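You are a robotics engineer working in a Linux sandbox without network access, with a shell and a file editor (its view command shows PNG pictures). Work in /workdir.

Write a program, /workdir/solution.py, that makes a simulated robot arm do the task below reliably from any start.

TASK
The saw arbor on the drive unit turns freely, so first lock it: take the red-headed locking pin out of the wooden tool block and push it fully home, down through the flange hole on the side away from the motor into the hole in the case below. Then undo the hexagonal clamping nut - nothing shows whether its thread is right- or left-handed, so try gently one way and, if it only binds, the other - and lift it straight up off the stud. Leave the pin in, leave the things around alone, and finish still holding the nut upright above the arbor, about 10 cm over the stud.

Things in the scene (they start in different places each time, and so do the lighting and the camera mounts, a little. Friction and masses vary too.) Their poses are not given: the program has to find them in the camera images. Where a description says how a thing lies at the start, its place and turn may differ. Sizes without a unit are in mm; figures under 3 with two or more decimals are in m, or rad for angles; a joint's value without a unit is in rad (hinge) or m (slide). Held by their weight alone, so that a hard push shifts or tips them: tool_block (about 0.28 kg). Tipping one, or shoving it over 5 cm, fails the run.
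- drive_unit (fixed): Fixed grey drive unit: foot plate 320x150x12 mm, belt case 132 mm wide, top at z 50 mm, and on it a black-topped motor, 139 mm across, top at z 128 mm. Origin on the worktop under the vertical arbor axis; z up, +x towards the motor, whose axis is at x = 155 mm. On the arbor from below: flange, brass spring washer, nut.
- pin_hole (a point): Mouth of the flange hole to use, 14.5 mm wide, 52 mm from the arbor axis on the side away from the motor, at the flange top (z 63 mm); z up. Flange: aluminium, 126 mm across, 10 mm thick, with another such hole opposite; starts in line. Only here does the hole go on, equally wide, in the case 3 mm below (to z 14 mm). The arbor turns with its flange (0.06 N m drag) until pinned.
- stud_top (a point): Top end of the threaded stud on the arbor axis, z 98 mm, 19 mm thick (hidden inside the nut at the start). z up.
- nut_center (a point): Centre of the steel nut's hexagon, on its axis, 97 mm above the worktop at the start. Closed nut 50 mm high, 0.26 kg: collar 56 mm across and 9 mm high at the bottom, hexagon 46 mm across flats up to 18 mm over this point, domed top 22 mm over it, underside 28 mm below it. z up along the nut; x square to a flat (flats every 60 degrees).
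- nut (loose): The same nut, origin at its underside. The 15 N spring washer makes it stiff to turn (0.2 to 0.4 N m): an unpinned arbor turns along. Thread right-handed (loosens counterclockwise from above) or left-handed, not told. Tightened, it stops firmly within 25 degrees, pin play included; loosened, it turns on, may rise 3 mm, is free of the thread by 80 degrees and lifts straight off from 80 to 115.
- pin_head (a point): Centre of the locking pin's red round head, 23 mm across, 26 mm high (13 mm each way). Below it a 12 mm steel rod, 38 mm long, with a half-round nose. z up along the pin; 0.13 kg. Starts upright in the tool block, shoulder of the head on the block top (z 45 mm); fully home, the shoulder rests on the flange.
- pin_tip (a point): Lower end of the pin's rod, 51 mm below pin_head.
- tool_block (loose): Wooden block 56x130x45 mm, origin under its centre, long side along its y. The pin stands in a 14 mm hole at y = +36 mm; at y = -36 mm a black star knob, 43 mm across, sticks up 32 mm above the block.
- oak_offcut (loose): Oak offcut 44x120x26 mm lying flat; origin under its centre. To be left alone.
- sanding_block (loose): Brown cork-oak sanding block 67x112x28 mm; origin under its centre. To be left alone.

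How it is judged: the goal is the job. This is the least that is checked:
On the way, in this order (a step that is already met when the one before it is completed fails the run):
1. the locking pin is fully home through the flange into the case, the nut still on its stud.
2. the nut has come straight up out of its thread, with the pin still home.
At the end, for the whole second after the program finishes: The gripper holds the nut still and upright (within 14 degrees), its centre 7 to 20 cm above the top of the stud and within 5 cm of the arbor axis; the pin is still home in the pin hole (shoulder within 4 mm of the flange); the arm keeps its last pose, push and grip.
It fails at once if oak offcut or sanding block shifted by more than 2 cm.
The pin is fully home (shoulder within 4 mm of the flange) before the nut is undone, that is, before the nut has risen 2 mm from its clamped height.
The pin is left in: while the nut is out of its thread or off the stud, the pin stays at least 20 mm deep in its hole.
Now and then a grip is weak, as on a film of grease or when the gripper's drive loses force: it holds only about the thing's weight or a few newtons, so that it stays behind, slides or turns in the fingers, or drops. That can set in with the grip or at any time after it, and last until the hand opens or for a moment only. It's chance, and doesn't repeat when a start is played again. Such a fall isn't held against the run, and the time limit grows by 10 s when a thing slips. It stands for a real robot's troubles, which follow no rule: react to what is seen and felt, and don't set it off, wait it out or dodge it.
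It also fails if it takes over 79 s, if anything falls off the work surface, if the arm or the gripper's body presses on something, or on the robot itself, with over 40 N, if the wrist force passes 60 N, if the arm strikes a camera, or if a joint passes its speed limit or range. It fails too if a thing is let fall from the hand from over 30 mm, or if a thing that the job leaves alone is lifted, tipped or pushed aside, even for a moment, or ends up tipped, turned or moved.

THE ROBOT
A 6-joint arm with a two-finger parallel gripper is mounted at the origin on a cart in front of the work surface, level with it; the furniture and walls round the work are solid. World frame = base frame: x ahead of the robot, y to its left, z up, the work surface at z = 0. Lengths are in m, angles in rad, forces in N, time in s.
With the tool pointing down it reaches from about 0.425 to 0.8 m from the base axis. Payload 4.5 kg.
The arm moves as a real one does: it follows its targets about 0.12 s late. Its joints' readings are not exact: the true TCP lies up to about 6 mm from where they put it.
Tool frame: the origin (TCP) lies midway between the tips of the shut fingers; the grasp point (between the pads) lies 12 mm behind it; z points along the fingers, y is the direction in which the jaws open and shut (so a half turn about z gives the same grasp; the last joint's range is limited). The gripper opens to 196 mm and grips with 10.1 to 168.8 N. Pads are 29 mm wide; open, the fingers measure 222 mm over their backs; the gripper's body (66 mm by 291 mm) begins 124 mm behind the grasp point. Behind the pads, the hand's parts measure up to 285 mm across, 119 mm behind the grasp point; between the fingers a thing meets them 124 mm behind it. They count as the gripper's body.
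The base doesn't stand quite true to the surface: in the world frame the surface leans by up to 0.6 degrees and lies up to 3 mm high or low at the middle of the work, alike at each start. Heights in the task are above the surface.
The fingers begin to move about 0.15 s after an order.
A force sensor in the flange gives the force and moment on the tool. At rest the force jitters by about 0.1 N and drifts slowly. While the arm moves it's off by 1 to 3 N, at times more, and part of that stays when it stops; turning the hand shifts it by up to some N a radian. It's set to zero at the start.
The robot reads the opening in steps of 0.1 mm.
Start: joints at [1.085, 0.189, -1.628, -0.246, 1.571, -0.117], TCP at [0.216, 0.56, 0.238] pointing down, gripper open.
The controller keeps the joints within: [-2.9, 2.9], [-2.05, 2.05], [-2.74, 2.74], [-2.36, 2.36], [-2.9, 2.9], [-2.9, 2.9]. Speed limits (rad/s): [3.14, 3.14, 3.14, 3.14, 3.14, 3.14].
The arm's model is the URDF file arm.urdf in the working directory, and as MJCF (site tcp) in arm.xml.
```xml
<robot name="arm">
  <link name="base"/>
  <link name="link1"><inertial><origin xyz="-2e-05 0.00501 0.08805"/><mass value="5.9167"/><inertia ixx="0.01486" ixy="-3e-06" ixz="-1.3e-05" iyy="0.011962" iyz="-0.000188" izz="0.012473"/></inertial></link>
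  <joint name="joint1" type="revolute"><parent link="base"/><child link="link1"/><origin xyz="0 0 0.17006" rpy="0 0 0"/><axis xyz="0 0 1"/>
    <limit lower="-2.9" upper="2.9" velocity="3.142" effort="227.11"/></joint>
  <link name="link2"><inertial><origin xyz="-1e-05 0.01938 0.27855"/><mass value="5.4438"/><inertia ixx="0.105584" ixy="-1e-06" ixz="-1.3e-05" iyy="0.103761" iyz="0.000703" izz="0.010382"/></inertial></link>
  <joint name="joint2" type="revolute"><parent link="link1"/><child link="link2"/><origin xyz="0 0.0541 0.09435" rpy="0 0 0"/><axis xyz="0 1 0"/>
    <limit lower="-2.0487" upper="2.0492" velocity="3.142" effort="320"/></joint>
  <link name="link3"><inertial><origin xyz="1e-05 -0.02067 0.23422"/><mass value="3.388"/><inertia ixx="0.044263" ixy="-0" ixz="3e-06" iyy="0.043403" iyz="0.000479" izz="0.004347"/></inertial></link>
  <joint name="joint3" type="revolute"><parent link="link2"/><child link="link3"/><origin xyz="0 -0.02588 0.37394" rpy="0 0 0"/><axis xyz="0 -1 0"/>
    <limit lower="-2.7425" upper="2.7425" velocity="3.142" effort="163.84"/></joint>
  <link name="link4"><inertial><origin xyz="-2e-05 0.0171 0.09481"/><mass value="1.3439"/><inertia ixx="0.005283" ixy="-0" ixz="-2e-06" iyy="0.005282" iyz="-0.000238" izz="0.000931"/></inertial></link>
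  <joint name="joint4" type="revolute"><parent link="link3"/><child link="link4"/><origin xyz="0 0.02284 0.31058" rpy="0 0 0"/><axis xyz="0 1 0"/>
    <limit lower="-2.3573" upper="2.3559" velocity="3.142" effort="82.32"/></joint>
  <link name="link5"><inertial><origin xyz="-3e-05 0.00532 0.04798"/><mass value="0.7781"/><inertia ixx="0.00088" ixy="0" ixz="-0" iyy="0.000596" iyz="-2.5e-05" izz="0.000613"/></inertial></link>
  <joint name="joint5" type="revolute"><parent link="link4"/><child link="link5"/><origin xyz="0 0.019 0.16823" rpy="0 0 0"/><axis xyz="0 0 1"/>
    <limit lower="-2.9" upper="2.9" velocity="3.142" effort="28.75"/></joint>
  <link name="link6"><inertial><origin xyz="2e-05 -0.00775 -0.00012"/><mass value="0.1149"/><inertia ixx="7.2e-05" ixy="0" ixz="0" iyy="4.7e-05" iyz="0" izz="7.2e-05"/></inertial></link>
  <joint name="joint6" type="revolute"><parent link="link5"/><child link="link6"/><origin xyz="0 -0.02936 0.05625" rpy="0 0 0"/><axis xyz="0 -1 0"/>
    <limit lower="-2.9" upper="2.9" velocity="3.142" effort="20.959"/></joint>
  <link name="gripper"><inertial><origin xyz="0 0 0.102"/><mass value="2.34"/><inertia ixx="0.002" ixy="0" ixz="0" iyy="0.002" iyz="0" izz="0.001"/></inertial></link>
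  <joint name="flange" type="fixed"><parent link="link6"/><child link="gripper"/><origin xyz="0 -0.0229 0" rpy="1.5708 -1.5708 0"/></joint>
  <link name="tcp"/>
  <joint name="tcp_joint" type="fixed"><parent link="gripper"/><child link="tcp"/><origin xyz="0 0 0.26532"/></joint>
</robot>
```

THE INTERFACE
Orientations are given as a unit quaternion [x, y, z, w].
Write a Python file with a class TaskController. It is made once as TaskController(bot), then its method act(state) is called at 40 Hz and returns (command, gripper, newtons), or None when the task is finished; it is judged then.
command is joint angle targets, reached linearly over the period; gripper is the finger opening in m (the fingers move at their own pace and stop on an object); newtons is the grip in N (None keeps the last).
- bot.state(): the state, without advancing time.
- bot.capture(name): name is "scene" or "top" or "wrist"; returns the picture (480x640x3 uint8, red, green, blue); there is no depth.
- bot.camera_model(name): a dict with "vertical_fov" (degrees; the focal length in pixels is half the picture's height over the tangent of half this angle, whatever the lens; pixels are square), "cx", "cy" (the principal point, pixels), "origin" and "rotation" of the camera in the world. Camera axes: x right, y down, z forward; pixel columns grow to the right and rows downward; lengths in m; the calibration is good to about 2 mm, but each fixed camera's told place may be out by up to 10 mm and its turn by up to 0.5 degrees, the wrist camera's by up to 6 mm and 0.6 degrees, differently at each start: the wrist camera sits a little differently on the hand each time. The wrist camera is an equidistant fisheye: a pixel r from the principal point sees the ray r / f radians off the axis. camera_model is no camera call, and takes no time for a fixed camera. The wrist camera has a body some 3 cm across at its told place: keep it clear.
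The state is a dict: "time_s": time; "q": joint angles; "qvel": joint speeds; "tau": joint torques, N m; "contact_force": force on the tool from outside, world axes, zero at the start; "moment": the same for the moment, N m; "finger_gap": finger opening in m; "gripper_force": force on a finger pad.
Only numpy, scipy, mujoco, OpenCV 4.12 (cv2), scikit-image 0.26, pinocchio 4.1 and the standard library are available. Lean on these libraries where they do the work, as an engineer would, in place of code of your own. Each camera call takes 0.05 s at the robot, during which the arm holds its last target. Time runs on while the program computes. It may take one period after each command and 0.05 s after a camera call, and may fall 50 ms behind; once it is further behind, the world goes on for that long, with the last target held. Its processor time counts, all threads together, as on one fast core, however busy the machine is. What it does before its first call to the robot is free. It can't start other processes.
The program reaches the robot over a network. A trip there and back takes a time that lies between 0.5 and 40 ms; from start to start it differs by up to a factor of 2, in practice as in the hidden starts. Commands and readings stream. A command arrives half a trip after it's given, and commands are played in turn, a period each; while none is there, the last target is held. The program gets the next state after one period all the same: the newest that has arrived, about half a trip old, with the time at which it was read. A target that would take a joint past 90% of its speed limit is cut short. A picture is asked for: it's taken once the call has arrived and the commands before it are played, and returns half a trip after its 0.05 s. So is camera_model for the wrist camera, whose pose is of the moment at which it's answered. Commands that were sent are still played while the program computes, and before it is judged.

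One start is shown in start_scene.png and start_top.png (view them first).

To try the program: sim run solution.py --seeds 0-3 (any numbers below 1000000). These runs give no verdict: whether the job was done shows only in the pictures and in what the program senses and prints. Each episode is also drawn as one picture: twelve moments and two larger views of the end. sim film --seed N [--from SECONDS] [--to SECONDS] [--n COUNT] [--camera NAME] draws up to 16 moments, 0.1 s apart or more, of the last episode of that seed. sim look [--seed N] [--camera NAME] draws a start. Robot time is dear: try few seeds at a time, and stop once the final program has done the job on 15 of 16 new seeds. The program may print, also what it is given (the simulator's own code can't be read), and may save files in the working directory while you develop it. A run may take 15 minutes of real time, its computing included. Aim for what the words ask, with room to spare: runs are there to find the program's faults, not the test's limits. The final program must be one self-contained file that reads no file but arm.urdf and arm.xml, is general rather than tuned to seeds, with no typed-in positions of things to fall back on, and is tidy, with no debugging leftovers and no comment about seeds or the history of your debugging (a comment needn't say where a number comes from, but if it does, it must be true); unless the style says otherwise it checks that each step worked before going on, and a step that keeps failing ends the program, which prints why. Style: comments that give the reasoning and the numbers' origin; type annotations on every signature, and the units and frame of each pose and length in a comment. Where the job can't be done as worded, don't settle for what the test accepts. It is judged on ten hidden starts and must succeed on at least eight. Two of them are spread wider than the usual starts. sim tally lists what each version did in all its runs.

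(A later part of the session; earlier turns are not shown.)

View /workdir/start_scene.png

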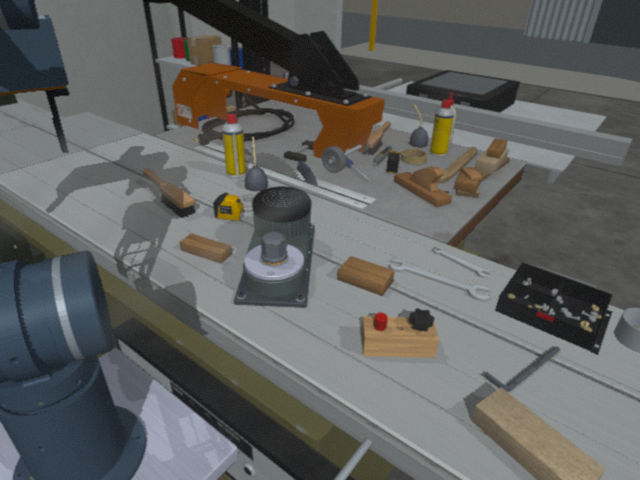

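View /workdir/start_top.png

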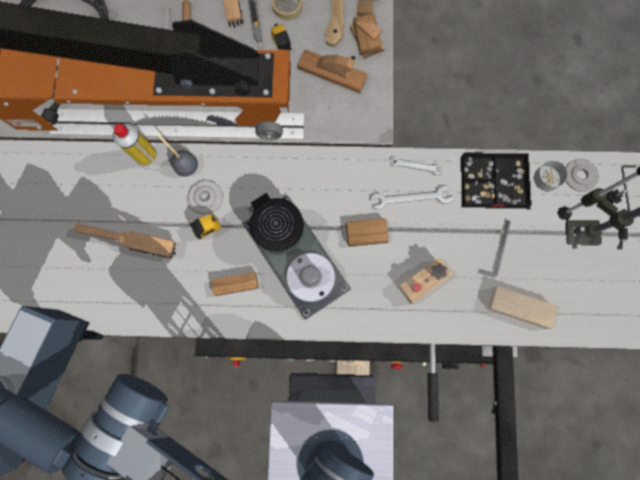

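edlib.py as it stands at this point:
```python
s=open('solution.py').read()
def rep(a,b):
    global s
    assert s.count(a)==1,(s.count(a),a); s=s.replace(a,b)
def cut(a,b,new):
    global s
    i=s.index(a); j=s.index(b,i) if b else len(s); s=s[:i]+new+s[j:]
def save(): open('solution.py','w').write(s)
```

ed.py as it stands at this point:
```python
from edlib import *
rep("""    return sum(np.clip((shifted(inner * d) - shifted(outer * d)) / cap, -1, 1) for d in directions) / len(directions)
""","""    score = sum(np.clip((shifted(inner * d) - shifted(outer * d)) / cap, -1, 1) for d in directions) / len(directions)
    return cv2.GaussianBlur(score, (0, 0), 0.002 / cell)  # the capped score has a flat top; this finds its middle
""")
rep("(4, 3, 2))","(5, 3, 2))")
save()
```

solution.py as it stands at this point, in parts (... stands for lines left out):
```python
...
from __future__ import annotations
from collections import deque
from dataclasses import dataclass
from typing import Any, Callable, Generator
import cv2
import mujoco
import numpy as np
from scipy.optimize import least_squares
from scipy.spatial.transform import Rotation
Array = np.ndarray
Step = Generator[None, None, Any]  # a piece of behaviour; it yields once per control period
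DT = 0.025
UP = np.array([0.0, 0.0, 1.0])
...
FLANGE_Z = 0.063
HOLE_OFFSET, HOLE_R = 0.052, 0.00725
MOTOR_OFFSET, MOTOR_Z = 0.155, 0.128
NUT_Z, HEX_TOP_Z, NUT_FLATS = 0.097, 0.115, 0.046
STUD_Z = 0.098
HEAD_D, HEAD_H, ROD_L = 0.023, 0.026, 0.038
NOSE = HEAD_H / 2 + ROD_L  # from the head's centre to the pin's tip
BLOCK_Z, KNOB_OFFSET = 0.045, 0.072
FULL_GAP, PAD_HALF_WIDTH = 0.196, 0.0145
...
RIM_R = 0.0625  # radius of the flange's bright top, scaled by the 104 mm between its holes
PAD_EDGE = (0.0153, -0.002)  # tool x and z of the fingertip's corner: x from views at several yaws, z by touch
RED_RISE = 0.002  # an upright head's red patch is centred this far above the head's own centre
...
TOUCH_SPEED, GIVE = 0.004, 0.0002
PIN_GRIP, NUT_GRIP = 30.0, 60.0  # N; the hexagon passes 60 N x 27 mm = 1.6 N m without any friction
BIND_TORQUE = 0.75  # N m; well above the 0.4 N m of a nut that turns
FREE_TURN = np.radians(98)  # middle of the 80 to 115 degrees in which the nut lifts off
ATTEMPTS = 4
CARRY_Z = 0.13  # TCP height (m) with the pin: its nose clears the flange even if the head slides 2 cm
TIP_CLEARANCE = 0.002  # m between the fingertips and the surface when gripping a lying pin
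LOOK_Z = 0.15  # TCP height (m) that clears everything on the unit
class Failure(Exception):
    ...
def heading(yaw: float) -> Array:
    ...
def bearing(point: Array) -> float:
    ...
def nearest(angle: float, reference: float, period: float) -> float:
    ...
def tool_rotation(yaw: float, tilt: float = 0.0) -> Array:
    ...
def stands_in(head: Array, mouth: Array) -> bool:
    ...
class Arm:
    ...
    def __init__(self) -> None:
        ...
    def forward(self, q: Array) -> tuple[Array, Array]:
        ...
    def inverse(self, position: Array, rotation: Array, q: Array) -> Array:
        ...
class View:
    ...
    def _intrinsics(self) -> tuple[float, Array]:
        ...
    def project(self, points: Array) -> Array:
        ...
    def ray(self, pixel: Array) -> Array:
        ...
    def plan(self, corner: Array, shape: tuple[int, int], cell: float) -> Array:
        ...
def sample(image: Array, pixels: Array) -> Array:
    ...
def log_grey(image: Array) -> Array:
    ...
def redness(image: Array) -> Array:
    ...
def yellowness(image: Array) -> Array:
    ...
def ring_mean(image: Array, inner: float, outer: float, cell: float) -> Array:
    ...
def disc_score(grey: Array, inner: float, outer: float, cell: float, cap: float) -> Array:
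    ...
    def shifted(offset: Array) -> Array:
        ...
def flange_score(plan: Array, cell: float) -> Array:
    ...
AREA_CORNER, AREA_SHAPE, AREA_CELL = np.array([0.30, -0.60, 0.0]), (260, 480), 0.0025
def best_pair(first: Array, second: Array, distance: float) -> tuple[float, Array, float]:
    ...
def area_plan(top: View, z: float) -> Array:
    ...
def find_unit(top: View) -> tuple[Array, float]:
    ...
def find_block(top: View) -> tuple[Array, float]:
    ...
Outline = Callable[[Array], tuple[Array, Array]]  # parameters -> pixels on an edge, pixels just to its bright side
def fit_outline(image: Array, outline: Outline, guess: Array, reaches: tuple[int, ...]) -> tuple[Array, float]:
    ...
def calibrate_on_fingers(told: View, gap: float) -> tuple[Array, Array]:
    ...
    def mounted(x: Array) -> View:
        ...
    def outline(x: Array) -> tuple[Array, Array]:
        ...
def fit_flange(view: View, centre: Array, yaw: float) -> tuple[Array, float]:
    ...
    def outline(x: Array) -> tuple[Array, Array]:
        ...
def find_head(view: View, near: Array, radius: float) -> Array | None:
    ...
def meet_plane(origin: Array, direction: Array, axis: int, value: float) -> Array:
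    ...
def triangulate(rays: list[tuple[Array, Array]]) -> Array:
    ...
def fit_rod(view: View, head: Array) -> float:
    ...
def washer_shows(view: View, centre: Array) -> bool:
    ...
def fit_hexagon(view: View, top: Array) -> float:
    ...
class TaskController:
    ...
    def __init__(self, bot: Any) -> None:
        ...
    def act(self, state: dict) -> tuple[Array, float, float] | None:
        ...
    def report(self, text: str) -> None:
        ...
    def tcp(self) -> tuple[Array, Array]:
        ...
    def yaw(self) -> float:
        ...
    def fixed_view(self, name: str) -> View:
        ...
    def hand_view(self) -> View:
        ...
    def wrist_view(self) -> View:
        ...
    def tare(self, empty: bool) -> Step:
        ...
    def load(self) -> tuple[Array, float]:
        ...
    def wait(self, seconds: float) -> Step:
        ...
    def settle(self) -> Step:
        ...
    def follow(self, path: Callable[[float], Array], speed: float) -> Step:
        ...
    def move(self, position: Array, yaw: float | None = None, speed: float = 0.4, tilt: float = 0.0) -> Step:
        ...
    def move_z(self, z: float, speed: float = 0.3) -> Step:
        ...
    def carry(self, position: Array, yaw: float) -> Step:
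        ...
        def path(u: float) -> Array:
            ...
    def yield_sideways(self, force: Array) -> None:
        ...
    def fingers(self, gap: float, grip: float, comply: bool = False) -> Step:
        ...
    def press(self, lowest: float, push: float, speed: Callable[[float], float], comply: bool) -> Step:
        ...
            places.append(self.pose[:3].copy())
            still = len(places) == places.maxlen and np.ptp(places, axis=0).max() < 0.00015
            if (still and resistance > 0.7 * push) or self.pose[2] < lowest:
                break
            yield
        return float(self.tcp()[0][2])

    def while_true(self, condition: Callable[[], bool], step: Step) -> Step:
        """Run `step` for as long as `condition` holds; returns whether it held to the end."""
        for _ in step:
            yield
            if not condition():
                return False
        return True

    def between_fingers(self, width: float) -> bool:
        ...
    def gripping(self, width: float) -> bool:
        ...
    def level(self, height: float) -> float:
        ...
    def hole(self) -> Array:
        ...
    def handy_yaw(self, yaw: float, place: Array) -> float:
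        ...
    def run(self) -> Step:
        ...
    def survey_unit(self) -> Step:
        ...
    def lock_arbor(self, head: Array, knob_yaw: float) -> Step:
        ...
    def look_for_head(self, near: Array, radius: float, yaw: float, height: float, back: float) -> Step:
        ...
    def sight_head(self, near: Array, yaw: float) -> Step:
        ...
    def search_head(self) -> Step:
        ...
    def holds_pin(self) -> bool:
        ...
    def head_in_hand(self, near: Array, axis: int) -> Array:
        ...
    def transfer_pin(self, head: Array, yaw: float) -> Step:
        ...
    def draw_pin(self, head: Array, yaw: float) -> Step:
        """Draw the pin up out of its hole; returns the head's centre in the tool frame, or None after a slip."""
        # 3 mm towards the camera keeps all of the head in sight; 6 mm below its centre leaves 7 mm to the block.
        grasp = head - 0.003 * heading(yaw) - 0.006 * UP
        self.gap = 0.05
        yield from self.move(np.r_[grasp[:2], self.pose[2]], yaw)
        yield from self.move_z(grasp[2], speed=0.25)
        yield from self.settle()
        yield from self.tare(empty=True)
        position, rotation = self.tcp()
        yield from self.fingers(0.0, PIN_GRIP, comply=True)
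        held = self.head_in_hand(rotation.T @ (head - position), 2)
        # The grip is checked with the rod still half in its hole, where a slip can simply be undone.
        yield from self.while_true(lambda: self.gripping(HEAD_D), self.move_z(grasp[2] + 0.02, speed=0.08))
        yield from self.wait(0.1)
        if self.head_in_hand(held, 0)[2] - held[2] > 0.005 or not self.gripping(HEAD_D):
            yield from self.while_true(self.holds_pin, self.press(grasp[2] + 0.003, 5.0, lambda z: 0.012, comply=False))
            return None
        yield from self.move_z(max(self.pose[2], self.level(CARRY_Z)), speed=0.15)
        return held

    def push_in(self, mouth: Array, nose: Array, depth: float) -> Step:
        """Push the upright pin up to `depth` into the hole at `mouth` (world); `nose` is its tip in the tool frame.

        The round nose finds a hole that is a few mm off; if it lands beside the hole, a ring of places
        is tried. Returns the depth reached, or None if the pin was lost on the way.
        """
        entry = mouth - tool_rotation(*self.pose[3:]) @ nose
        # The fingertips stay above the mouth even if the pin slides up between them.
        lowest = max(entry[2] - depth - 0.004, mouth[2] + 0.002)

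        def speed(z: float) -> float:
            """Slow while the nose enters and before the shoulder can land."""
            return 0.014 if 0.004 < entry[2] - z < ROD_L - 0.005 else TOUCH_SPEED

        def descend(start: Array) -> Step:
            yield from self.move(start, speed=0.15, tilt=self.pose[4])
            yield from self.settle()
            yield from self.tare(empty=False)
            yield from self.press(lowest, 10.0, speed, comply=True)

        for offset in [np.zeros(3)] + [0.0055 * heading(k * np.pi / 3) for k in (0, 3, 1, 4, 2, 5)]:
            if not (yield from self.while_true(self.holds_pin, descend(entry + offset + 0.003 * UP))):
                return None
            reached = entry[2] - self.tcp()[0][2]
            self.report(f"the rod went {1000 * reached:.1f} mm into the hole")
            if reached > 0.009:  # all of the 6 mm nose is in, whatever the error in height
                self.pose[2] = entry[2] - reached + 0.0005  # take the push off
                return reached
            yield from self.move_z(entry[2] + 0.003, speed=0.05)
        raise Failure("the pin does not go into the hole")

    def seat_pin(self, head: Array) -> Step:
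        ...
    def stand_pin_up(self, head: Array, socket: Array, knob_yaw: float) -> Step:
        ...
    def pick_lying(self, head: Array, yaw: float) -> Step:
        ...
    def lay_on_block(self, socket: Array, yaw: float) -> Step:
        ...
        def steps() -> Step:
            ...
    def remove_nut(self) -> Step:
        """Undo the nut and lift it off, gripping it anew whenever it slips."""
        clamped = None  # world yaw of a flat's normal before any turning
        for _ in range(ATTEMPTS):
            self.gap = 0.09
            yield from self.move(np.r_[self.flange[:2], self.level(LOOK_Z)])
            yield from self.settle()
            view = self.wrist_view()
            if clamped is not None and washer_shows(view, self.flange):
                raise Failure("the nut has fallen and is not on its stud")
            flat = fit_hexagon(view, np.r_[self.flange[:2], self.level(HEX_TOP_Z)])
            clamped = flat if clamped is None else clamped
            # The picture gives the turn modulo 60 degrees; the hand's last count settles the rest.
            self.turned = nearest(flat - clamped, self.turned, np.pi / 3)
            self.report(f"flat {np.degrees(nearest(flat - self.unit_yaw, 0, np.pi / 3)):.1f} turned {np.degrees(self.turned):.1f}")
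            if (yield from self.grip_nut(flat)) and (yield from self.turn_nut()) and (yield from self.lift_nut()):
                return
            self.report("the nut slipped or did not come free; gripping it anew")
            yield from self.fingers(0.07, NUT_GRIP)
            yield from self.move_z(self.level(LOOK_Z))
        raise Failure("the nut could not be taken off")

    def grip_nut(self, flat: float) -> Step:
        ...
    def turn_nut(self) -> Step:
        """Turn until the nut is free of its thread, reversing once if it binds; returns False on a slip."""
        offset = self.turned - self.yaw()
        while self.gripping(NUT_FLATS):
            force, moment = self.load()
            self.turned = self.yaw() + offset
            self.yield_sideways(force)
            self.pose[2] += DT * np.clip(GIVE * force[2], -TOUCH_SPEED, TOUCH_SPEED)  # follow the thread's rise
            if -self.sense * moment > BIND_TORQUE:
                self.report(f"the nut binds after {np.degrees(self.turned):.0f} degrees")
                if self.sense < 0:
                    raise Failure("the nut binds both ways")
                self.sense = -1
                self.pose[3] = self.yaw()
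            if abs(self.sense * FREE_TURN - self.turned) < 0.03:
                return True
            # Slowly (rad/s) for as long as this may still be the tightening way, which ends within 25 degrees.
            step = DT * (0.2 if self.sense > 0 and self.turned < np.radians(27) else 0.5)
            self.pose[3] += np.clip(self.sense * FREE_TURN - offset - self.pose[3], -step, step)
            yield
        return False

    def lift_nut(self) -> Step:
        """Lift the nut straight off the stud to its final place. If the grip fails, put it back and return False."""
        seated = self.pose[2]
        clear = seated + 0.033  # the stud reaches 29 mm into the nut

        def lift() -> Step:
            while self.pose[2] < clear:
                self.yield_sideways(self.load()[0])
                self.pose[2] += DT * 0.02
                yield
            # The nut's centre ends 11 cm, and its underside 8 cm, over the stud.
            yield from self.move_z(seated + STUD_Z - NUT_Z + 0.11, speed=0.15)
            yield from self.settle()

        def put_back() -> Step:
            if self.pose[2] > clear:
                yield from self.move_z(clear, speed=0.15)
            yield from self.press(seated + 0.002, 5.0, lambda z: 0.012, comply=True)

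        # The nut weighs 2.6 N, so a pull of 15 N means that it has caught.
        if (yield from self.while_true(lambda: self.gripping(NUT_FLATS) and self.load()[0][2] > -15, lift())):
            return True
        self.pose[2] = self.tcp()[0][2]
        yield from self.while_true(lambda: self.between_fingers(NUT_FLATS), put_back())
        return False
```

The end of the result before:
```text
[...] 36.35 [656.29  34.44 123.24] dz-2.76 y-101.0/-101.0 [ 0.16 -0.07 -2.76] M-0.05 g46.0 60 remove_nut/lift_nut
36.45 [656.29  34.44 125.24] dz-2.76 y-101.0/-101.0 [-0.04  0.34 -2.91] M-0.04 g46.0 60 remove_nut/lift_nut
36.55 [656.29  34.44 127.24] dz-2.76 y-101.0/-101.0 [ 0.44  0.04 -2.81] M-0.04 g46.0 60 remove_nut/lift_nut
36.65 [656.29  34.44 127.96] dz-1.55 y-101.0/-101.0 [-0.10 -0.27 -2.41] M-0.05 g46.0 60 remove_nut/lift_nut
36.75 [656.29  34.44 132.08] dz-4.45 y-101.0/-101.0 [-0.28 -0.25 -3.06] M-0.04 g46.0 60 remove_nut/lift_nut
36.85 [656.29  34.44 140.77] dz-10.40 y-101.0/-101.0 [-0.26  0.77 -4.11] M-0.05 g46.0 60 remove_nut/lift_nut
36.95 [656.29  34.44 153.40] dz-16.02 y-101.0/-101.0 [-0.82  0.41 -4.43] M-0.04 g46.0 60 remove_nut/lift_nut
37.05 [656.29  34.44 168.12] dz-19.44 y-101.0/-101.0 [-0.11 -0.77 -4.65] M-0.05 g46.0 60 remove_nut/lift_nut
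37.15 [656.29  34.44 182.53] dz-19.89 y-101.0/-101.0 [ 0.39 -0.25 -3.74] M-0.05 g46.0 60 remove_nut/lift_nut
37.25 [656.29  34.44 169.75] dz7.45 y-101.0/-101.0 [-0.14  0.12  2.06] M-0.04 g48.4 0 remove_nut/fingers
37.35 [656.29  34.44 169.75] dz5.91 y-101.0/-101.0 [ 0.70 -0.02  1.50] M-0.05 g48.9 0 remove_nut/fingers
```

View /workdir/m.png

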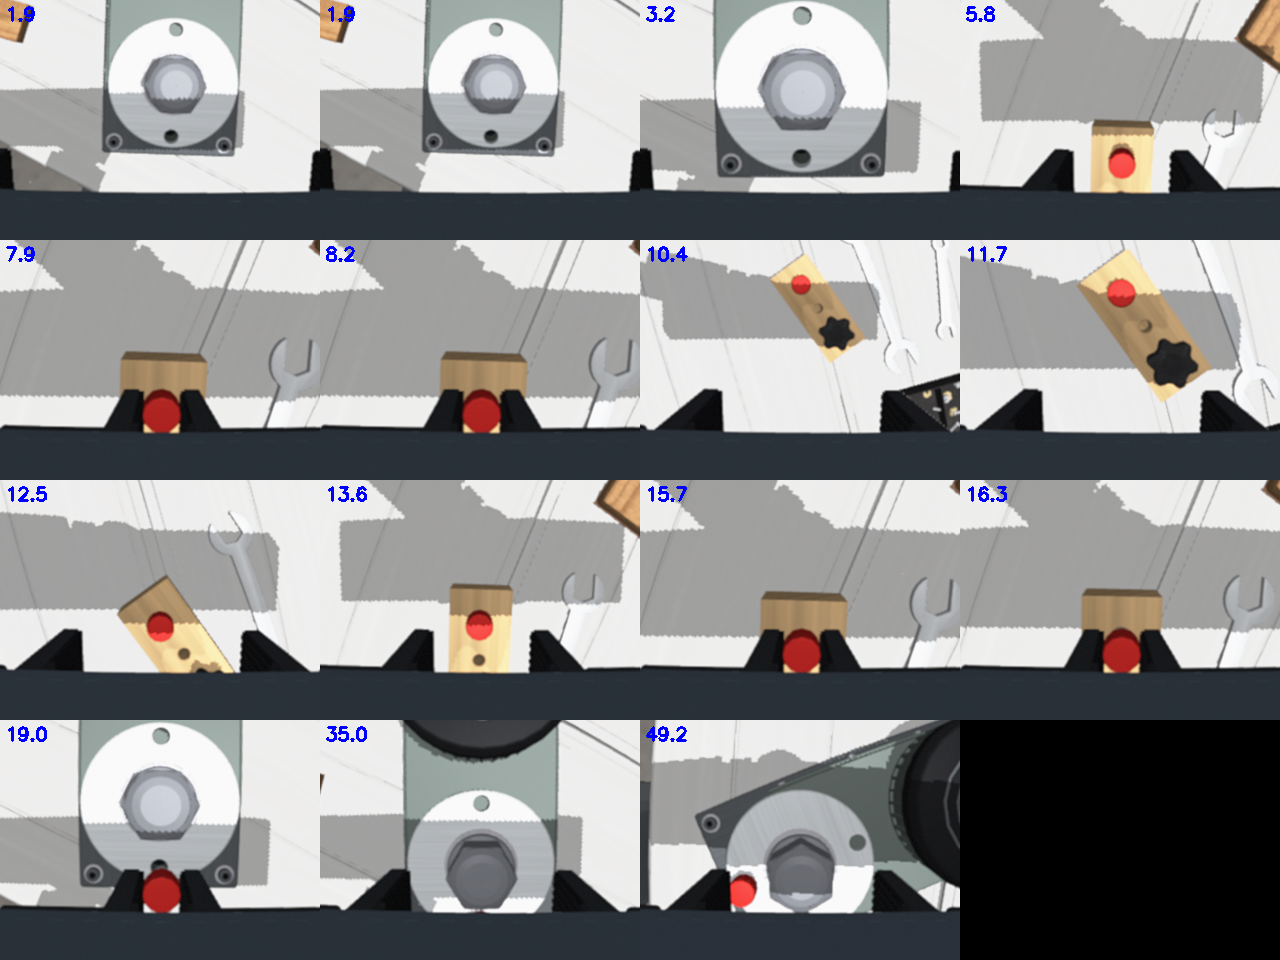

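```bash
cd /workdir; cat > ed.py <<'E'
from edlib import *
cut("        # The grip is checked with the rod","    def push_in",'''
        def firm() -> bool:
            return self.gripping(HEAD_D)

        # A slide in the fingers is looked for with the rod still half in its hole, where it is simply undone.
        if (yield from self.while_true(firm, self.move_z(grasp[2] + 0.02, speed=0.08))):
            yield from self.wait(0.1)
            slid = self.head_in_hand(held, 0)[2] - held[2] > 0.005
            if not slid and (yield from self.while_true(firm, self.move_z(self.level(CARRY_Z), speed=0.15))):
                return held
        yield from self.while_true(self.holds_pin, self.put_back(grasp[2], grasp[2] + ROD_L + 0.004))
        return None

''')
rep("    def while_true",'''    def put_back(self, seated: float, clear: float) -> Step:
        """Lower a thing that was lifted straight up from TCP height `seated`; below `clear` it may touch."""
        self.pose[2] = self.tcp()[0][2]
        if self.pose[2] > clear:
            yield from self.move_z(clear, speed=0.15)
        yield from self.press(seated + 0.002, 5.0, lambda z: 0.012, comply=True)

    def while_true''')
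cut("        def put_back() -> Step:","        # The nut weighs","")
rep("""        self.pose[2] = self.tcp()[0][2]
        yield from self.while_true(lambda: self.between_fingers(NUT_FLATS), put_back())""","""        yield from self.while_true(lambda: self.between_fingers(NUT_FLATS), self.put_back(seated, clear))""")
cut('            self.report(f"flat {',"            if (yield from self.grip_nut","")
rep("""        if (yield from self.while_true(lambda: self.gripping(NUT_FLATS) and""","""        if (yield from self.while_true(lambda: self.gripping(NUT_FLATS) and""")
rep("""            if abs(self.sense * FREE_TURN - self.turned) < 0.03:
""","""            if abs(self.sense * FREE_TURN - self.turned) < 0.03:
                self.report(f"the nut has turned {np.degrees(self.turned):.0f} degrees")
""")
save()
E
python3 ed.py; cat solution.py; awk 'length>120' solution.py
```

```text
"""Lock the saw arbor with the pin, undo the clamping nut and lift it off the stud.

Units are m, rad, N and s throughout. "World" is the base frame as the joint readings give it.
"Tool" has its origin at the TCP, z along the fingers, y along the jaws and x towards the wrist camera.
"""
from __future__ import annotations

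from collections import deque
from dataclasses import dataclass
from typing import Any, Callable, Generator

import cv2
import mujoco
import numpy as np
from scipy.optimize import least_squares
from scipy.spatial.transform import Rotation

Array = np.ndarray
Step = Generator[None, None, Any]  # a piece of behaviour; it yields once per control period

DT = 0.025
UP = np.array([0.0, 0.0, 1.0])

# Sizes from the task description (m); heights are above the worktop.
FLANGE_Z = 0.063
HOLE_OFFSET, HOLE_R = 0.052, 0.00725
MOTOR_OFFSET, MOTOR_Z = 0.155, 0.128
NUT_Z, HEX_TOP_Z, NUT_FLATS = 0.097, 0.115, 0.046
STUD_Z = 0.098
HEAD_D, HEAD_H, ROD_L = 0.023, 0.026, 0.038
NOSE = HEAD_H / 2 + ROD_L  # from the head's centre to the pin's tip
BLOCK_Z, KNOB_OFFSET = 0.045, 0.072
FULL_GAP, PAD_HALF_WIDTH = 0.196, 0.0145

# What the wrist camera sees (m), as measured:
RIM_R = 0.0625  # radius of the flange's bright top, scaled by the 104 mm between its holes
PAD_EDGE = (0.0153, -0.002)  # tool x and z of the fingertip's corner: x from views at several yaws, z by touch
RED_RISE = 0.002  # an upright head's red patch is centred this far above the head's own centre

# Contacts were measured at about 30 N/mm and the arm lags some 0.15 s, so meeting a rigid
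# thing at TOUCH_SPEED (m/s) peaks near 20 N, and GIVE (m/s per N) keeps the force loop stable.
TOUCH_SPEED, GIVE = 0.004, 0.0002
PIN_GRIP, NUT_GRIP = 30.0, 60.0  # N; the hexagon passes 60 N x 27 mm = 1.6 N m without any friction
BIND_TORQUE = 0.75  # N m; well above the 0.4 N m of a nut that turns
FREE_TURN = np.radians(98)  # middle of the 80 to 115 degrees in which the nut lifts off
ATTEMPTS = 4

CARRY_Z = 0.13  # TCP height (m) with the pin: its nose clears the flange even if the head slides 2 cm
TIP_CLEARANCE = 0.002  # m between the fingertips and the surface when gripping a lying pin
LOOK_Z = 0.15  # TCP height (m) that clears everything on the unit


class Failure(Exception):
    """A step that kept failing; the text says why."""


# ---------------------------------------------------------------- geometry

def heading(yaw: float) -> Array:
    """Horizontal world unit vector at `yaw`."""
    return np.array([np.cos(yaw), np.sin(yaw), 0.0])


def bearing(point: Array) -> float:
    """Yaw of a world vector."""
    return float(np.arctan2(point[1], point[0]))


def nearest(angle: float, reference: float, period: float) -> float:
    """The angle equal to `angle` modulo `period` that lies nearest to `reference`."""
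    return reference + (angle - reference + period / 2) % period - period / 2


def tool_rotation(yaw: float, tilt: float = 0.0) -> Array:
    """World-from-tool rotation: pointing down, x at `yaw`, fingers then swung towards x by `tilt`."""
    return Rotation.from_euler("ZXY", [yaw, np.pi, tilt]).as_matrix()


def stands_in(head: Array, mouth: Array) -> bool:
    """Whether a head centred here belongs to a pin standing in the hole with this mouth (both world)."""
    return bool(np.linalg.norm((head - mouth)[:2]) < 0.008 and head[2] > mouth[2])


class Arm:
    """Kinematics of the TCP, in the world frame."""

    def __init__(self) -> None:
        self.model = mujoco.MjModel.from_xml_path("arm.xml")
        self.data = mujoco.MjData(self.model)

    def forward(self, q: Array) -> tuple[Array, Array]:
        self.data.qpos[:] = q
        mujoco.mj_kinematics(self.model, self.data)
        return self.data.site_xpos[0].copy(), self.data.site_xmat[0].reshape(3, 3).copy()

    def inverse(self, position: Array, rotation: Array, q: Array) -> Array:
        """Newton steps from the nearby `q`, which keeps the arm on one branch."""
        jac = np.zeros((6, 6))
        for _ in range(20):
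            p, r = self.forward(q)
            error = np.r_[position - p, Rotation.from_matrix(rotation @ r.T).as_rotvec()]
            if np.abs(error).max() < 1e-6:
                if np.all(np.abs(q) < self.model.jnt_range[:, 1] - 0.02):
                    return q
                break
            mujoco.mj_comPos(self.model, self.data)
            mujoco.mj_jacSite(self.model, self.data, jac[:3], jac[3:], 0)
            q = q + np.linalg.solve(jac.T @ jac + 1e-6 * np.eye(6), jac.T @ error)
        raise Failure(f"the arm cannot reach {position.round(3)}")


# ---------------------------------------------------------------- vision

@dataclass
class View:
    """A picture with its camera; `origin` (m) and `rotation` place the camera in the frame of the points."""
    image: Array
    lens: dict
    origin: Array
    rotation: Array
    fisheye: bool

    def _intrinsics(self) -> tuple[float, Array]:
        focal = self.image.shape[0] / 2 / np.tan(np.radians(self.lens["vertical_fov"]) / 2)
        return focal, np.array([self.lens["cx"], self.lens["cy"]])

    def project(self, points: Array) -> Array:
        """Pixels (column, row) of points."""
        focal, centre = self._intrinsics()
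        v = (points - self.origin) @ self.rotation
        if not self.fisheye:
            return centre + focal * v[..., :2] / v[..., 2:]
        r = np.maximum(np.linalg.norm(v[..., :2], axis=-1, keepdims=True), 1e-9)
        return centre + focal * np.arctan2(r, v[..., 2:]) * v[..., :2] / r

    def ray(self, pixel: Array) -> Array:
        """Unit direction seen by a pixel."""
        focal, centre = self._intrinsics()
        m = (pixel - centre) / focal
        r = max(np.linalg.norm(m), 1e-9)
        angle = r if self.fisheye else np.arctan(r)
        return self.rotation @ np.r_[m / r * np.sin(angle), np.cos(angle)]

    def plan(self, corner: Array, shape: tuple[int, int], cell: float) -> Array:
        """The picture resampled on a level grid from `corner` (m): rows along x, columns along y."""
        i, j = np.indices(shape)
        return sample(self.image, self.project(corner + cell * np.stack([i, j, 0 * i], -1))).astype(np.float32)


def sample(image: Array, pixels: Array) -> Array:
    """Interpolated values at a 2-D array of pixels."""
    return cv2.remap(image, pixels.astype(np.float32), None, cv2.INTER_CUBIC, borderMode=cv2.BORDER_REPLICATE)


def log_grey(image: Array) -> Array:
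    """Differences of log brightness are the same in light and in shadow."""
    return np.log(image.mean(-1, dtype=np.float32) + 10)


def redness(image: Array) -> Array:
    """About 0.3 to 0.5 on the pin's head, and near 0 on grey and on (orange) wood."""
    r, g, b = np.moveaxis(image.astype(np.float32), -1, 0)
    return (r - g - np.abs(g - b)) / (r + g + b + 30)


def yellowness(image: Array) -> Array:
    """About 0.1 on wood and more on brass, near 0 on grey and on red."""
    r, g, b = np.moveaxis(image.astype(np.float32), -1, 0)
    return (np.minimum(r, g) - b) / (r + g + b + 30)


def ring_mean(image: Array, inner: float, outer: float, cell: float) -> Array:
    """Mean over a ring (radii in m) about every cell of a plan."""
    n = int(outer / cell) + 1
    radius = np.hypot(*np.mgrid[-n:n + 1, -n:n + 1]) * cell
    kernel = ((radius >= inner) & (radius <= outer)).astype(np.float32)
    return cv2.filter2D(image, -1, kernel / kernel.sum(), borderType=cv2.BORDER_REPLICATE)


def disc_score(grey: Array, inner: float, outer: float, cell: float, cap: float) -> Array:
    """Up to 1 about a disc that is brighter at radius `inner` than at `outer` (m) by `cap`, all the way round."""
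    n = int(outer / cell) + 1
    padded = np.pad(grey, n, mode="edge")

    def shifted(offset: Array) -> Array:
        i, j = n + np.round(offset[:2] / cell).astype(int)
        return padded[i:i + grey.shape[0], j:j + grey.shape[1]]

    directions = [heading(a) for a in np.linspace(0, 2 * np.pi, 36, endpoint=False)]
    score = sum(np.clip((shifted(inner * d) - shifted(outer * d)) / cap, -1, 1) for d in directions) / len(directions)
    return cv2.GaussianBlur(score, (0, 0), 0.002 / cell)  # the capped score has a flat top; this finds its middle


def flange_score(plan: Array, cell: float) -> Array:
    """High at the centre of the flange, which is brighter than the case round it."""
    return disc_score(log_grey(plan), 0.059, 0.066, cell, 0.3)


# The part of the worktop that the arm can reach, as a grid (world, m) about as fine as the top camera's pixels.
AREA_CORNER, AREA_SHAPE, AREA_CELL = np.array([0.30, -0.60, 0.0]), (260, 480), 0.0025


def best_pair(first: Array, second: Array, distance: float) -> tuple[float, Array, float]:
    """Two features `distance` apart that both score well: score, world place of the first, yaw to the second."""
    n = int(distance / AREA_CELL) + 2
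    padded = np.pad(second, n, constant_values=second.min())
    best = (-np.inf, AREA_CORNER, 0.0)
    for yaw in np.radians(np.arange(-180, 180, 3)):
        i, j = n + np.round(distance / AREA_CELL * heading(yaw)[:2]).astype(int)
        other = padded[i:i + AREA_SHAPE[0], j:j + AREA_SHAPE[1]]
        score = 0.8 * np.minimum(first, other) + 0.1 * (first + other)  # mostly the weaker of the two
        cell = np.unravel_index(score.argmax(), AREA_SHAPE)
        if score[cell] > best[0]:
            best = (float(score[cell]), AREA_CORNER + AREA_CELL * np.array([*cell, 0]), float(yaw))
    return best


def area_plan(top: View, z: float) -> Array:
    return top.plan(AREA_CORNER + z * UP, AREA_SHAPE, AREA_CELL)


def find_unit(top: View) -> tuple[Array, float]:
    """Rough flange centre (world) and yaw to the motor: a bright disc next to a black one."""
    motor = disc_score(-log_grey(area_plan(top, MOTOR_Z)), 0.06, 0.082, AREA_CELL, 0.5)
    score, place, yaw = best_pair(flange_score(area_plan(top, FLANGE_Z), AREA_CELL), motor, MOTOR_OFFSET)
    if score < 0.5:
        raise Failure("the top camera does not show the drive unit")
    return place + FLANGE_Z * UP, yaw


def find_block(top: View) -> tuple[Array, float]:
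    """Rough centre of the pin's head (world) and yaw to the knob: a red dot next to a black one, both on wood."""
    plan = area_plan(top, BLOCK_Z + HEAD_H)
    red, bright, wood = redness(plan), np.log(plan[..., 0] + 10), yellowness(plan)
    head = ring_mean(red, 0, 0.009, AREA_CELL) - ring_mean(red, 0.016, 0.026, AREA_CELL)
    knob = ring_mean(bright, 0.024, 0.029, AREA_CELL) - ring_mean(bright, 0, 0.015, AREA_CELL)
    # The weights bring every cue to about 1 on the block; the weakest one counts.
    head = np.minimum(4 * head, 10 * ring_mean(wood, 0.016, 0.026, AREA_CELL))
    knob = np.minimum(knob, 15 * ring_mean(wood, 0.022, 0.028, AREA_CELL))
    score, place, yaw = best_pair(head, knob, KNOB_OFFSET)
    if score < 0.2:
        raise Failure("the top camera does not show the pin in the tool block")
    return place + (BLOCK_Z + HEAD_H / 2) * UP, yaw


Outline = Callable[[Array], tuple[Array, Array]]  # parameters -> pixels on an edge, pixels just to its bright side


def fit_outline(image: Array, outline: Outline, guess: Array, reaches: tuple[int, ...]) -> tuple[Array, float]:
    """Fit an outline to dark-to-bright edges, searched within each of `reaches` pixels in turn.

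    The parameters are three lengths (m) and an angle. Returns them and the share of the outline that lies on an edge.
    """
    # The lens blurs light, not grey values, so edges are unbiased only with the gamma undone.
    light = ((np.arange(256, dtype=np.float32) / 255) ** 2.2)[image].mean(-1)
    unit = np.array([0.001, 0.001, 0.001, 0.01])
    for reach in reaches:
        pixels, beside = outline(guess)
        normals = (beside - pixels) / np.linalg.norm(beside - pixels, axis=1, keepdims=True)
        steps = np.arange(-reach - 1, reach + 1.01, 0.25)
        profile = sample(light, pixels[:, None] + steps[:, None] * normals[:, None])
        rise, steps = profile[:, 6:] - profile[:, :-6], steps[3:-3]
        peak = rise.max(1, keepdims=True)
        weight = np.maximum(rise - 0.6 * peak, 0) * (np.abs(steps - steps[rise.argmax(1)][:, None]) <= 1.5)
        edges = pixels + (weight @ steps / (weight.sum(1) + 1e-9))[:, None] * normals
        seen = peak[:, 0] > 0.005
        if seen.sum() < 3 * len(guess):
            return guess, 0.0
        # Steps are sought in units of about a pixel; what counts as a stray edge tightens with the reach.
        fit = least_squares(lambda step: ((outline(guess + step * unit)[0] - edges) * normals).sum(1)[seen],
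                            np.zeros(4), loss="cauchy", f_scale=reach / 4, ftol=1e-3, max_nfev=15)
        guess = guess + fit.x * unit
    return guess, float(np.sum(np.abs(fit.fun) < 0.8) / len(pixels))


def calibrate_on_fingers(told: View, gap: float) -> tuple[Array, Array]:
    """The wrist camera's origin and rotation in the tool frame, from where it sees the open fingertips.

    The told mount may be 6 mm out. Correcting its place and roll makes the picture exact
    at the fingertips; the tilt error that is left (0.6 degrees) is 0.4 mm at the pin's tip.
    """
    points, normals = [], []  # tool frame: the pads' lower edges, and the tips' edges on the camera's side
    for side in (-1, 1):
        for x in np.linspace(-0.008, 0.008, 10):
            points.append([x, side * gap / 2, PAD_EDGE[1]])
            normals.append([0, -side, 0])
        for y in np.linspace(0.005, 0.010, 8):
            points.append([PAD_EDGE[0], side * (gap / 2 + y), PAD_EDGE[1]])
            normals.append([1, 0, 0])
    points, normals = np.array(points), np.array(normals, float)

    shifts = np.mgrid[-7:8, -7:8, -5:6].reshape(3, -1).T * [0.0012, 0.0012, 0.002]
    grey = log_grey(told.image)
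    outer, inner = (sample(grey, told.project(points + d * normals - shifts[:, None])) for d in (0.0012, -0.0012))
    shift = shifts[np.clip(outer - inner, -1, 1).sum(1).argmax()]

    def mounted(x: Array) -> View:
        roll = Rotation.from_rotvec(x[3] * UP).as_matrix()
        return View(told.image, told.lens, roll @ (told.origin + x[:3]), roll @ told.rotation, True)

    def outline(x: Array) -> tuple[Array, Array]:
        view = mounted(x)
        return view.project(points), view.project(points + 1e-4 * normals)

    x, share = fit_outline(told.image, outline, np.r_[shift, 0.0], (3, 2))
    if share < 0.7:
        raise Failure("the wrist camera does not show the fingertips clearly")
    return mounted(x).origin, mounted(x).rotation


def fit_flange(view: View, centre: Array, yaw: float) -> tuple[Array, float]:
    """Centre of the flange top (world) and yaw from the pin hole to it, given both roughly.

    The rim gives place and height, the two holes give the yaw.
    """
    cell, half, search = 0.001, 105, 30
    score = flange_score(view.plan(centre - [half * cell, half * cell, 0], (2 * half + 1,) * 2, cell), cell)
    score = score[half - search:half + search + 1, half - search:half + search + 1]
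< truncated lines 319-700 >
...rom self.look_for_head(near, 0.035, yaw, LOOK_Z, 0.0)
        return None if ray is None else meet_plane(*ray, 2, near[2] + RED_RISE) - RED_RISE * UP

    def search_head(self) -> Step:
        """World centre of the head of a pin lost somewhere below the hand: a wide look, then two close ones."""
        self.gap = 0.1
        yield from self.move_z(max(self.pose[2], self.level(LOOK_Z)))
        lost = np.r_[self.pose[:2], self.level(HEAD_H)]
        # Backing off across the line from the base keeps the hand within its reach.
        yaw = self.handy_yaw(bearing(lost) + np.pi / 2, lost)
        for wide_back in (0.09, 0.25, -0.05):
            head, rays = lost, []
            for radius, height, back in ((0.35, 0.3, wide_back), (0.05, LOOK_Z, 0.08), (0.05, LOOK_Z, 0.0)):
                ray = yield from self.look_for_head(head, radius, yaw, height, back)
                if ray is None:
                    break
                rays.append(ray)
                head = meet_plane(*ray, 2, head[2])
            else:
                head = triangulate(rays[1:]) - 0.004 * UP  # it reads about 4 mm high when checked by touch
                if -0.01 < head[2] - self.level(0) < MOTOR_Z:  # else it is some other red thing
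                    self.report(f"the pin's head is at {head.round(4)} m")
                    return head
        raise Failure("the pin is nowhere to be seen")

    def holds_pin(self) -> bool:
        return self.between_fingers(HEAD_D)

    def head_in_hand(self, near: Array, axis: int) -> Array:
        """The upright head's centre in the tool frame; one ray cannot give coordinate `axis`, so `near` does."""
        view = self.hand_view()
        pixel = find_head(view, near, 0.015)
        if pixel is not None:
            red = near - RED_RISE * UP  # the tool's z points down
            near = meet_plane(view.origin, view.ray(pixel), axis, red[axis]) + RED_RISE * UP
        return near * [1, 0, 1]  # the jaws centre it in y

    def transfer_pin(self, head: Array, yaw: float) -> Step:
        """Take the upright pin by its `head` (world), push it into the flange and let go.

        Returns where the head then is (world), or None after a slip.
        """
        held = yield from self.draw_pin(head, yaw)
        head = None
        if held is not None:
            # Over the hole the jaws lie along the rim, which keeps the pads 9 mm from the nut's collar.
            above = self.hole() - tool_rotation(self.unit_yaw) @ held
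            if (yield from self.while_true(self.holds_pin, self.carry(np.r_[above[:2], self.pose[2]], self.unit_yaw))):
                depth = yield from self.push_in(self.hole(), self.head_in_hand(held, 0) + NOSE * UP, ROD_L)
                head = None if depth is None else self.hole() + (NOSE - depth) * UP
        yield from self.fingers(0.04, PIN_GRIP)
        return head

    def draw_pin(self, head: Array, yaw: float) -> Step:
        """Draw the pin up out of its hole; returns the head's centre in the tool frame, or None after a slip."""
        # 3 mm towards the camera keeps all of the head in sight; 6 mm below its centre leaves 7 mm to the block.
        grasp = head - 0.003 * heading(yaw) - 0.006 * UP
        self.gap = 0.05
        yield from self.move(np.r_[grasp[:2], self.pose[2]], yaw)
        yield from self.move_z(grasp[2], speed=0.25)
        yield from self.settle()
        yield from self.tare(empty=True)
        position, rotation = self.tcp()
        yield from self.fingers(0.0, PIN_GRIP, comply=True)
        held = self.head_in_hand(rotation.T @ (head - position), 2)

        def firm() -> bool:
            return self.gripping(HEAD_D)

        # A slide in the fingers is looked for with the rod still half in its hole, where it is simply undone.
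        if (yield from self.while_true(firm, self.move_z(grasp[2] + 0.02, speed=0.08))):
            yield from self.wait(0.1)
            slid = self.head_in_hand(held, 0)[2] - held[2] > 0.005
            if not slid and (yield from self.while_true(firm, self.move_z(self.level(CARRY_Z), speed=0.15))):
                return held
        yield from self.while_true(self.holds_pin, self.put_back(grasp[2], grasp[2] + ROD_L + 0.004))
        return None

    def push_in(self, mouth: Array, nose: Array, depth: float) -> Step:
        """Push the upright pin up to `depth` into the hole at `mouth` (world); `nose` is its tip in the tool frame.

        The round nose finds a hole that is a few mm off; if it lands beside the hole, a ring of places
        is tried. Returns the depth reached, or None if the pin was lost on the way.
        """
        entry = mouth - tool_rotation(*self.pose[3:]) @ nose
        # The fingertips stay above the mouth even if the pin slides up between them.
        lowest = max(entry[2] - depth - 0.004, mouth[2] + 0.002)

        def speed(z: float) -> float:
            """Slow while the nose enters and before the shoulder can land."""
            return 0.014 if 0.004 < entry[2] - z < ROD_L - 0.005 else TOUCH_SPEED

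        def descend(start: Array) -> Step:
            yield from self.move(start, speed=0.15, tilt=self.pose[4])
            yield from self.settle()
            yield from self.tare(empty=False)
            yield from self.press(lowest, 10.0, speed, comply=True)

        for offset in [np.zeros(3)] + [0.0055 * heading(k * np.pi / 3) for k in (0, 3, 1, 4, 2, 5)]:
            if not (yield from self.while_true(self.holds_pin, descend(entry + offset + 0.003 * UP))):
                return None
            reached = entry[2] - self.tcp()[0][2]
            self.report(f"the rod went {1000 * reached:.1f} mm into the hole")
            if reached > 0.009:  # all of the 6 mm nose is in, whatever the error in height
                self.pose[2] = entry[2] - reached + 0.0005  # take the push off
                return reached
            yield from self.move_z(entry[2] + 0.003, speed=0.05)
        raise Failure("the pin does not go into the hole")

    def seat_pin(self, head: Array) -> Step:
        """Press on the pin's head (world) with the shut fingertips; returns the head's centre as felt."""
        top = np.r_[self.hole()[:2], max(head[2], self.flange[2] + HEAD_H / 2) + HEAD_H / 2]
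        yield from self.move(np.r_[top[:2], max(self.pose[2], top[2] + 0.006)], self.unit_yaw)
        yield from self.move_z(top[2] + 0.006)
        yield from self.fingers(0.0, PIN_GRIP)
        if self.holds_pin():  # the head stands higher than thought
            yield from self.fingers(0.04, PIN_GRIP)
            z = top[2] + 0.012
        else:
            yield from self.tare(empty=True)
            z = yield from self.press(self.flange[2] + HEAD_H - 0.005, 8.0, lambda z: TOUCH_SPEED, comply=False)
        yield from self.move_z(self.level(LOOK_Z))
        return np.r_[top[:2], z - HEAD_H / 2]

    def stand_pin_up(self, head: Array, socket: Array, knob_yaw: float) -> Step:
        """Put a fallen pin, its head at `head`, back into the block's hole at `socket` (both world).

        The pin is gripped with the hand leaning 45 degrees, and stands when the hand leans the other way.
        There is seldom room to lean where it fell, so it is first laid on the block.
        Returns where the head then is (world), or None after a further slip.
        """
        rod_yaw = fit_rod(self.wrist_view(), head)
        yaw = self.handy_yaw(rod_yaw, head)
        side = round(np.cos(rod_yaw - yaw))  # +1 if the nose points along the tool's x, else -1
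        self.report(f"the pin lies with its nose towards {np.degrees(rod_yaw):.0f} degrees")
        # Leaning across the line from the base needs no more reach than pointing down. The nose avoids the knob.
        nose_yaw = nearest(bearing(socket) + np.pi / 2, knob_yaw + np.pi, np.pi)
        lean_yaw = nearest(nose_yaw if side > 0 else nose_yaw + np.pi, bearing(socket), 2 * np.pi)
        depth = None
        if (yield from self.pick_lying(head, yaw)) and (yield from self.lay_on_block(socket, lean_yaw)):
            lean = side * np.pi / 4
            head = socket + HEAD_D / 2 * UP
            # The TCP goes 10 mm past the head's centre, so that the head lies on the pads; a corner hangs lowest.
            grasp = socket + 0.01 * heading(nose_yaw) + (PAD_HALF_WIDTH * np.sin(np.pi / 4) + TIP_CLEARANCE) * UP
            yield from self.move(grasp + 0.006 * UP, tilt=lean)
            yield from self.move_z(grasp[2])
            yield from self.fingers(0.0, PIN_GRIP)
            nose = tool_rotation(lean_yaw, lean).T @ (head + NOSE * heading(nose_yaw) - grasp)
            above = socket + 0.015 * UP - tool_rotation(lean_yaw, -lean) @ nose
            if ((yield from self.while_true(self.holds_pin, self.move_z(above[2])))
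                    and (yield from self.while_true(self.holds_pin, self.move(above, tilt=-lean)))):
                # 22 mm deep the leaning fingers are still clear of the block; the pin drops the last 14 mm or so.
                depth = yield from self.push_in(socket, nose, 0.022)
        yield from self.fingers(0.033, PIN_GRIP)
        yield from self.move_z(self.level(LOOK_Z))
        return None if depth is None else socket + HEAD_H / 2 * UP

    def pick_lying(self, head: Array, yaw: float) -> Step:
        """Grip the head (world) of a pin that lies along `yaw`, having felt for the surface; returns if it holds."""
        self.gap = 0.033
        floor = head[2] - HEAD_D / 2
        yield from self.move(np.r_[head[:2], self.pose[2]], yaw)
        yield from self.move_z(floor + 0.036)  # above the 28 mm blocks that it may lie beside
        yield from self.settle()
        yield from self.tare(empty=True)
        z = yield from self.press(floor - 0.008, 5.0, lambda z: 0.008 if z > floor + 0.004 else TOUCH_SPEED, False)
        if z > floor + 0.008:
            yield from self.move_z(self.level(LOOK_Z))
            raise Failure("there is no room for the fingers beside the fallen pin")
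        yield from self.move_z(z + TIP_CLEARANCE)
        yield from self.fingers(0.0, PIN_GRIP)
        return self.gripping(HEAD_D)

    def lay_on_block(self, socket: Array, yaw: float) -> Step:
        """Lay the level pin on the block, its head across the hole at `socket` (world); returns if it got there."""
        def steps() -> Step:
            yield from self.move_z(self.level(CARRY_Z))
            yield from self.move(np.r_[socket[:2], self.pose[2]], yaw)
            yield from self.move_z(socket[2] + TIP_CLEARANCE + 0.002, speed=0.2)
            yield from self.settle()

        if not (yield from self.while_true(self.holds_pin, steps())):
            return False
        yield from self.fingers(0.033, PIN_GRIP)
        return True

    # ---- the nut

    def remove_nut(self) -> Step:
        """Undo the nut and lift it off, gripping it anew whenever it slips."""
        clamped = None  # world yaw of a flat's normal before any turning
        for _ in range(ATTEMPTS):
            self.gap = 0.09
            yield from self.move(np.r_[self.flange[:2], self.level(LOOK_Z)])
            yield from self.settle()
            view = self.wrist_view()
            if clamped is not None and washer_shows(view, self.flange):
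                raise Failure("the nut has fallen and is not on its stud")
            flat = fit_hexagon(view, np.r_[self.flange[:2], self.level(HEX_TOP_Z)])
            clamped = flat if clamped is None else clamped
            # The picture gives the turn modulo 60 degrees; the hand's last count settles the rest.
            self.turned = nearest(flat - clamped, self.turned, np.pi / 3)
            if (yield from self.grip_nut(flat)) and (yield from self.turn_nut()) and (yield from self.lift_nut()):
                return
            self.report("the nut slipped or did not come free; gripping it anew")
            yield from self.fingers(0.07, NUT_GRIP)
            yield from self.move_z(self.level(LOOK_Z))
        raise Failure("the nut could not be taken off")

    def grip_nut(self, flat: float) -> Step:
        """Close on the two flats that leave the last joint mid-range; returns whether the grip is sound."""
        self.gap = 0.065
        yield from self.move(self.pose[:3], nearest(flat + np.pi / 2, self.q[0], np.pi / 3))
        # The fingertips stay 6 mm above the pin's head, which they pass while turning.
        yield from self.move_z(self.level(FLANGE_Z + HEAD_H + 0.006), speed=0.15)
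        yield from self.settle()
        yield from self.tare(empty=True)
        yield from self.fingers(0.0, 12.0, comply=True)  # lightly first, to centre the hand on the nut
        yield from self.fingers(0.0, NUT_GRIP, comply=True)
        return self.gripping(NUT_FLATS)

    def turn_nut(self) -> Step:
        """Turn until the nut is free of its thread, reversing once if it binds; returns False on a slip."""
        offset = self.turned - self.yaw()
        while self.gripping(NUT_FLATS):
            force, moment = self.load()
            self.turned = self.yaw() + offset
            self.yield_sideways(force)
            self.pose[2] += DT * np.clip(GIVE * force[2], -TOUCH_SPEED, TOUCH_SPEED)  # follow the thread's rise
            if -self.sense * moment > BIND_TORQUE:
                self.report(f"the nut binds after {np.degrees(self.turned):.0f} degrees")
                if self.sense < 0:
                    raise Failure("the nut binds both ways")
                self.sense = -1
                self.pose[3] = self.yaw()
            if abs(self.sense * FREE_TURN - self.turned) < 0.03:
                self.report(f"the nut has turned {np.degrees(self.turned):.0f} degrees")
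                return True
            # Slowly (rad/s) for as long as this may still be the tightening way, which ends within 25 degrees.
            step = DT * (0.2 if self.sense > 0 and self.turned < np.radians(27) else 0.5)
            self.pose[3] += np.clip(self.sense * FREE_TURN - offset - self.pose[3], -step, step)
            yield
        return False

    def lift_nut(self) -> Step:
        """Lift the nut straight off the stud to its final place. If the grip fails, put it back and return False."""
        seated = self.pose[2]
        clear = seated + 0.033  # the stud reaches 29 mm into the nut

        def lift() -> Step:
            while self.pose[2] < clear:
                self.yield_sideways(self.load()[0])
                self.pose[2] += DT * 0.02
                yield
            # The nut's centre ends 11 cm, and its underside 8 cm, over the stud.
            yield from self.move_z(seated + STUD_Z - NUT_Z + 0.11, speed=0.15)
            yield from self.settle()

        # The nut weighs 2.6 N, so a pull of 15 N means that it has caught.
        if (yield from self.while_true(lambda: self.gripping(NUT_FLATS) and self.load()[0][2] > -15, lift())):
            return True
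        yield from self.while_true(lambda: self.between_fingers(NUT_FLATS), self.put_back(seated, clear))
        return False
```

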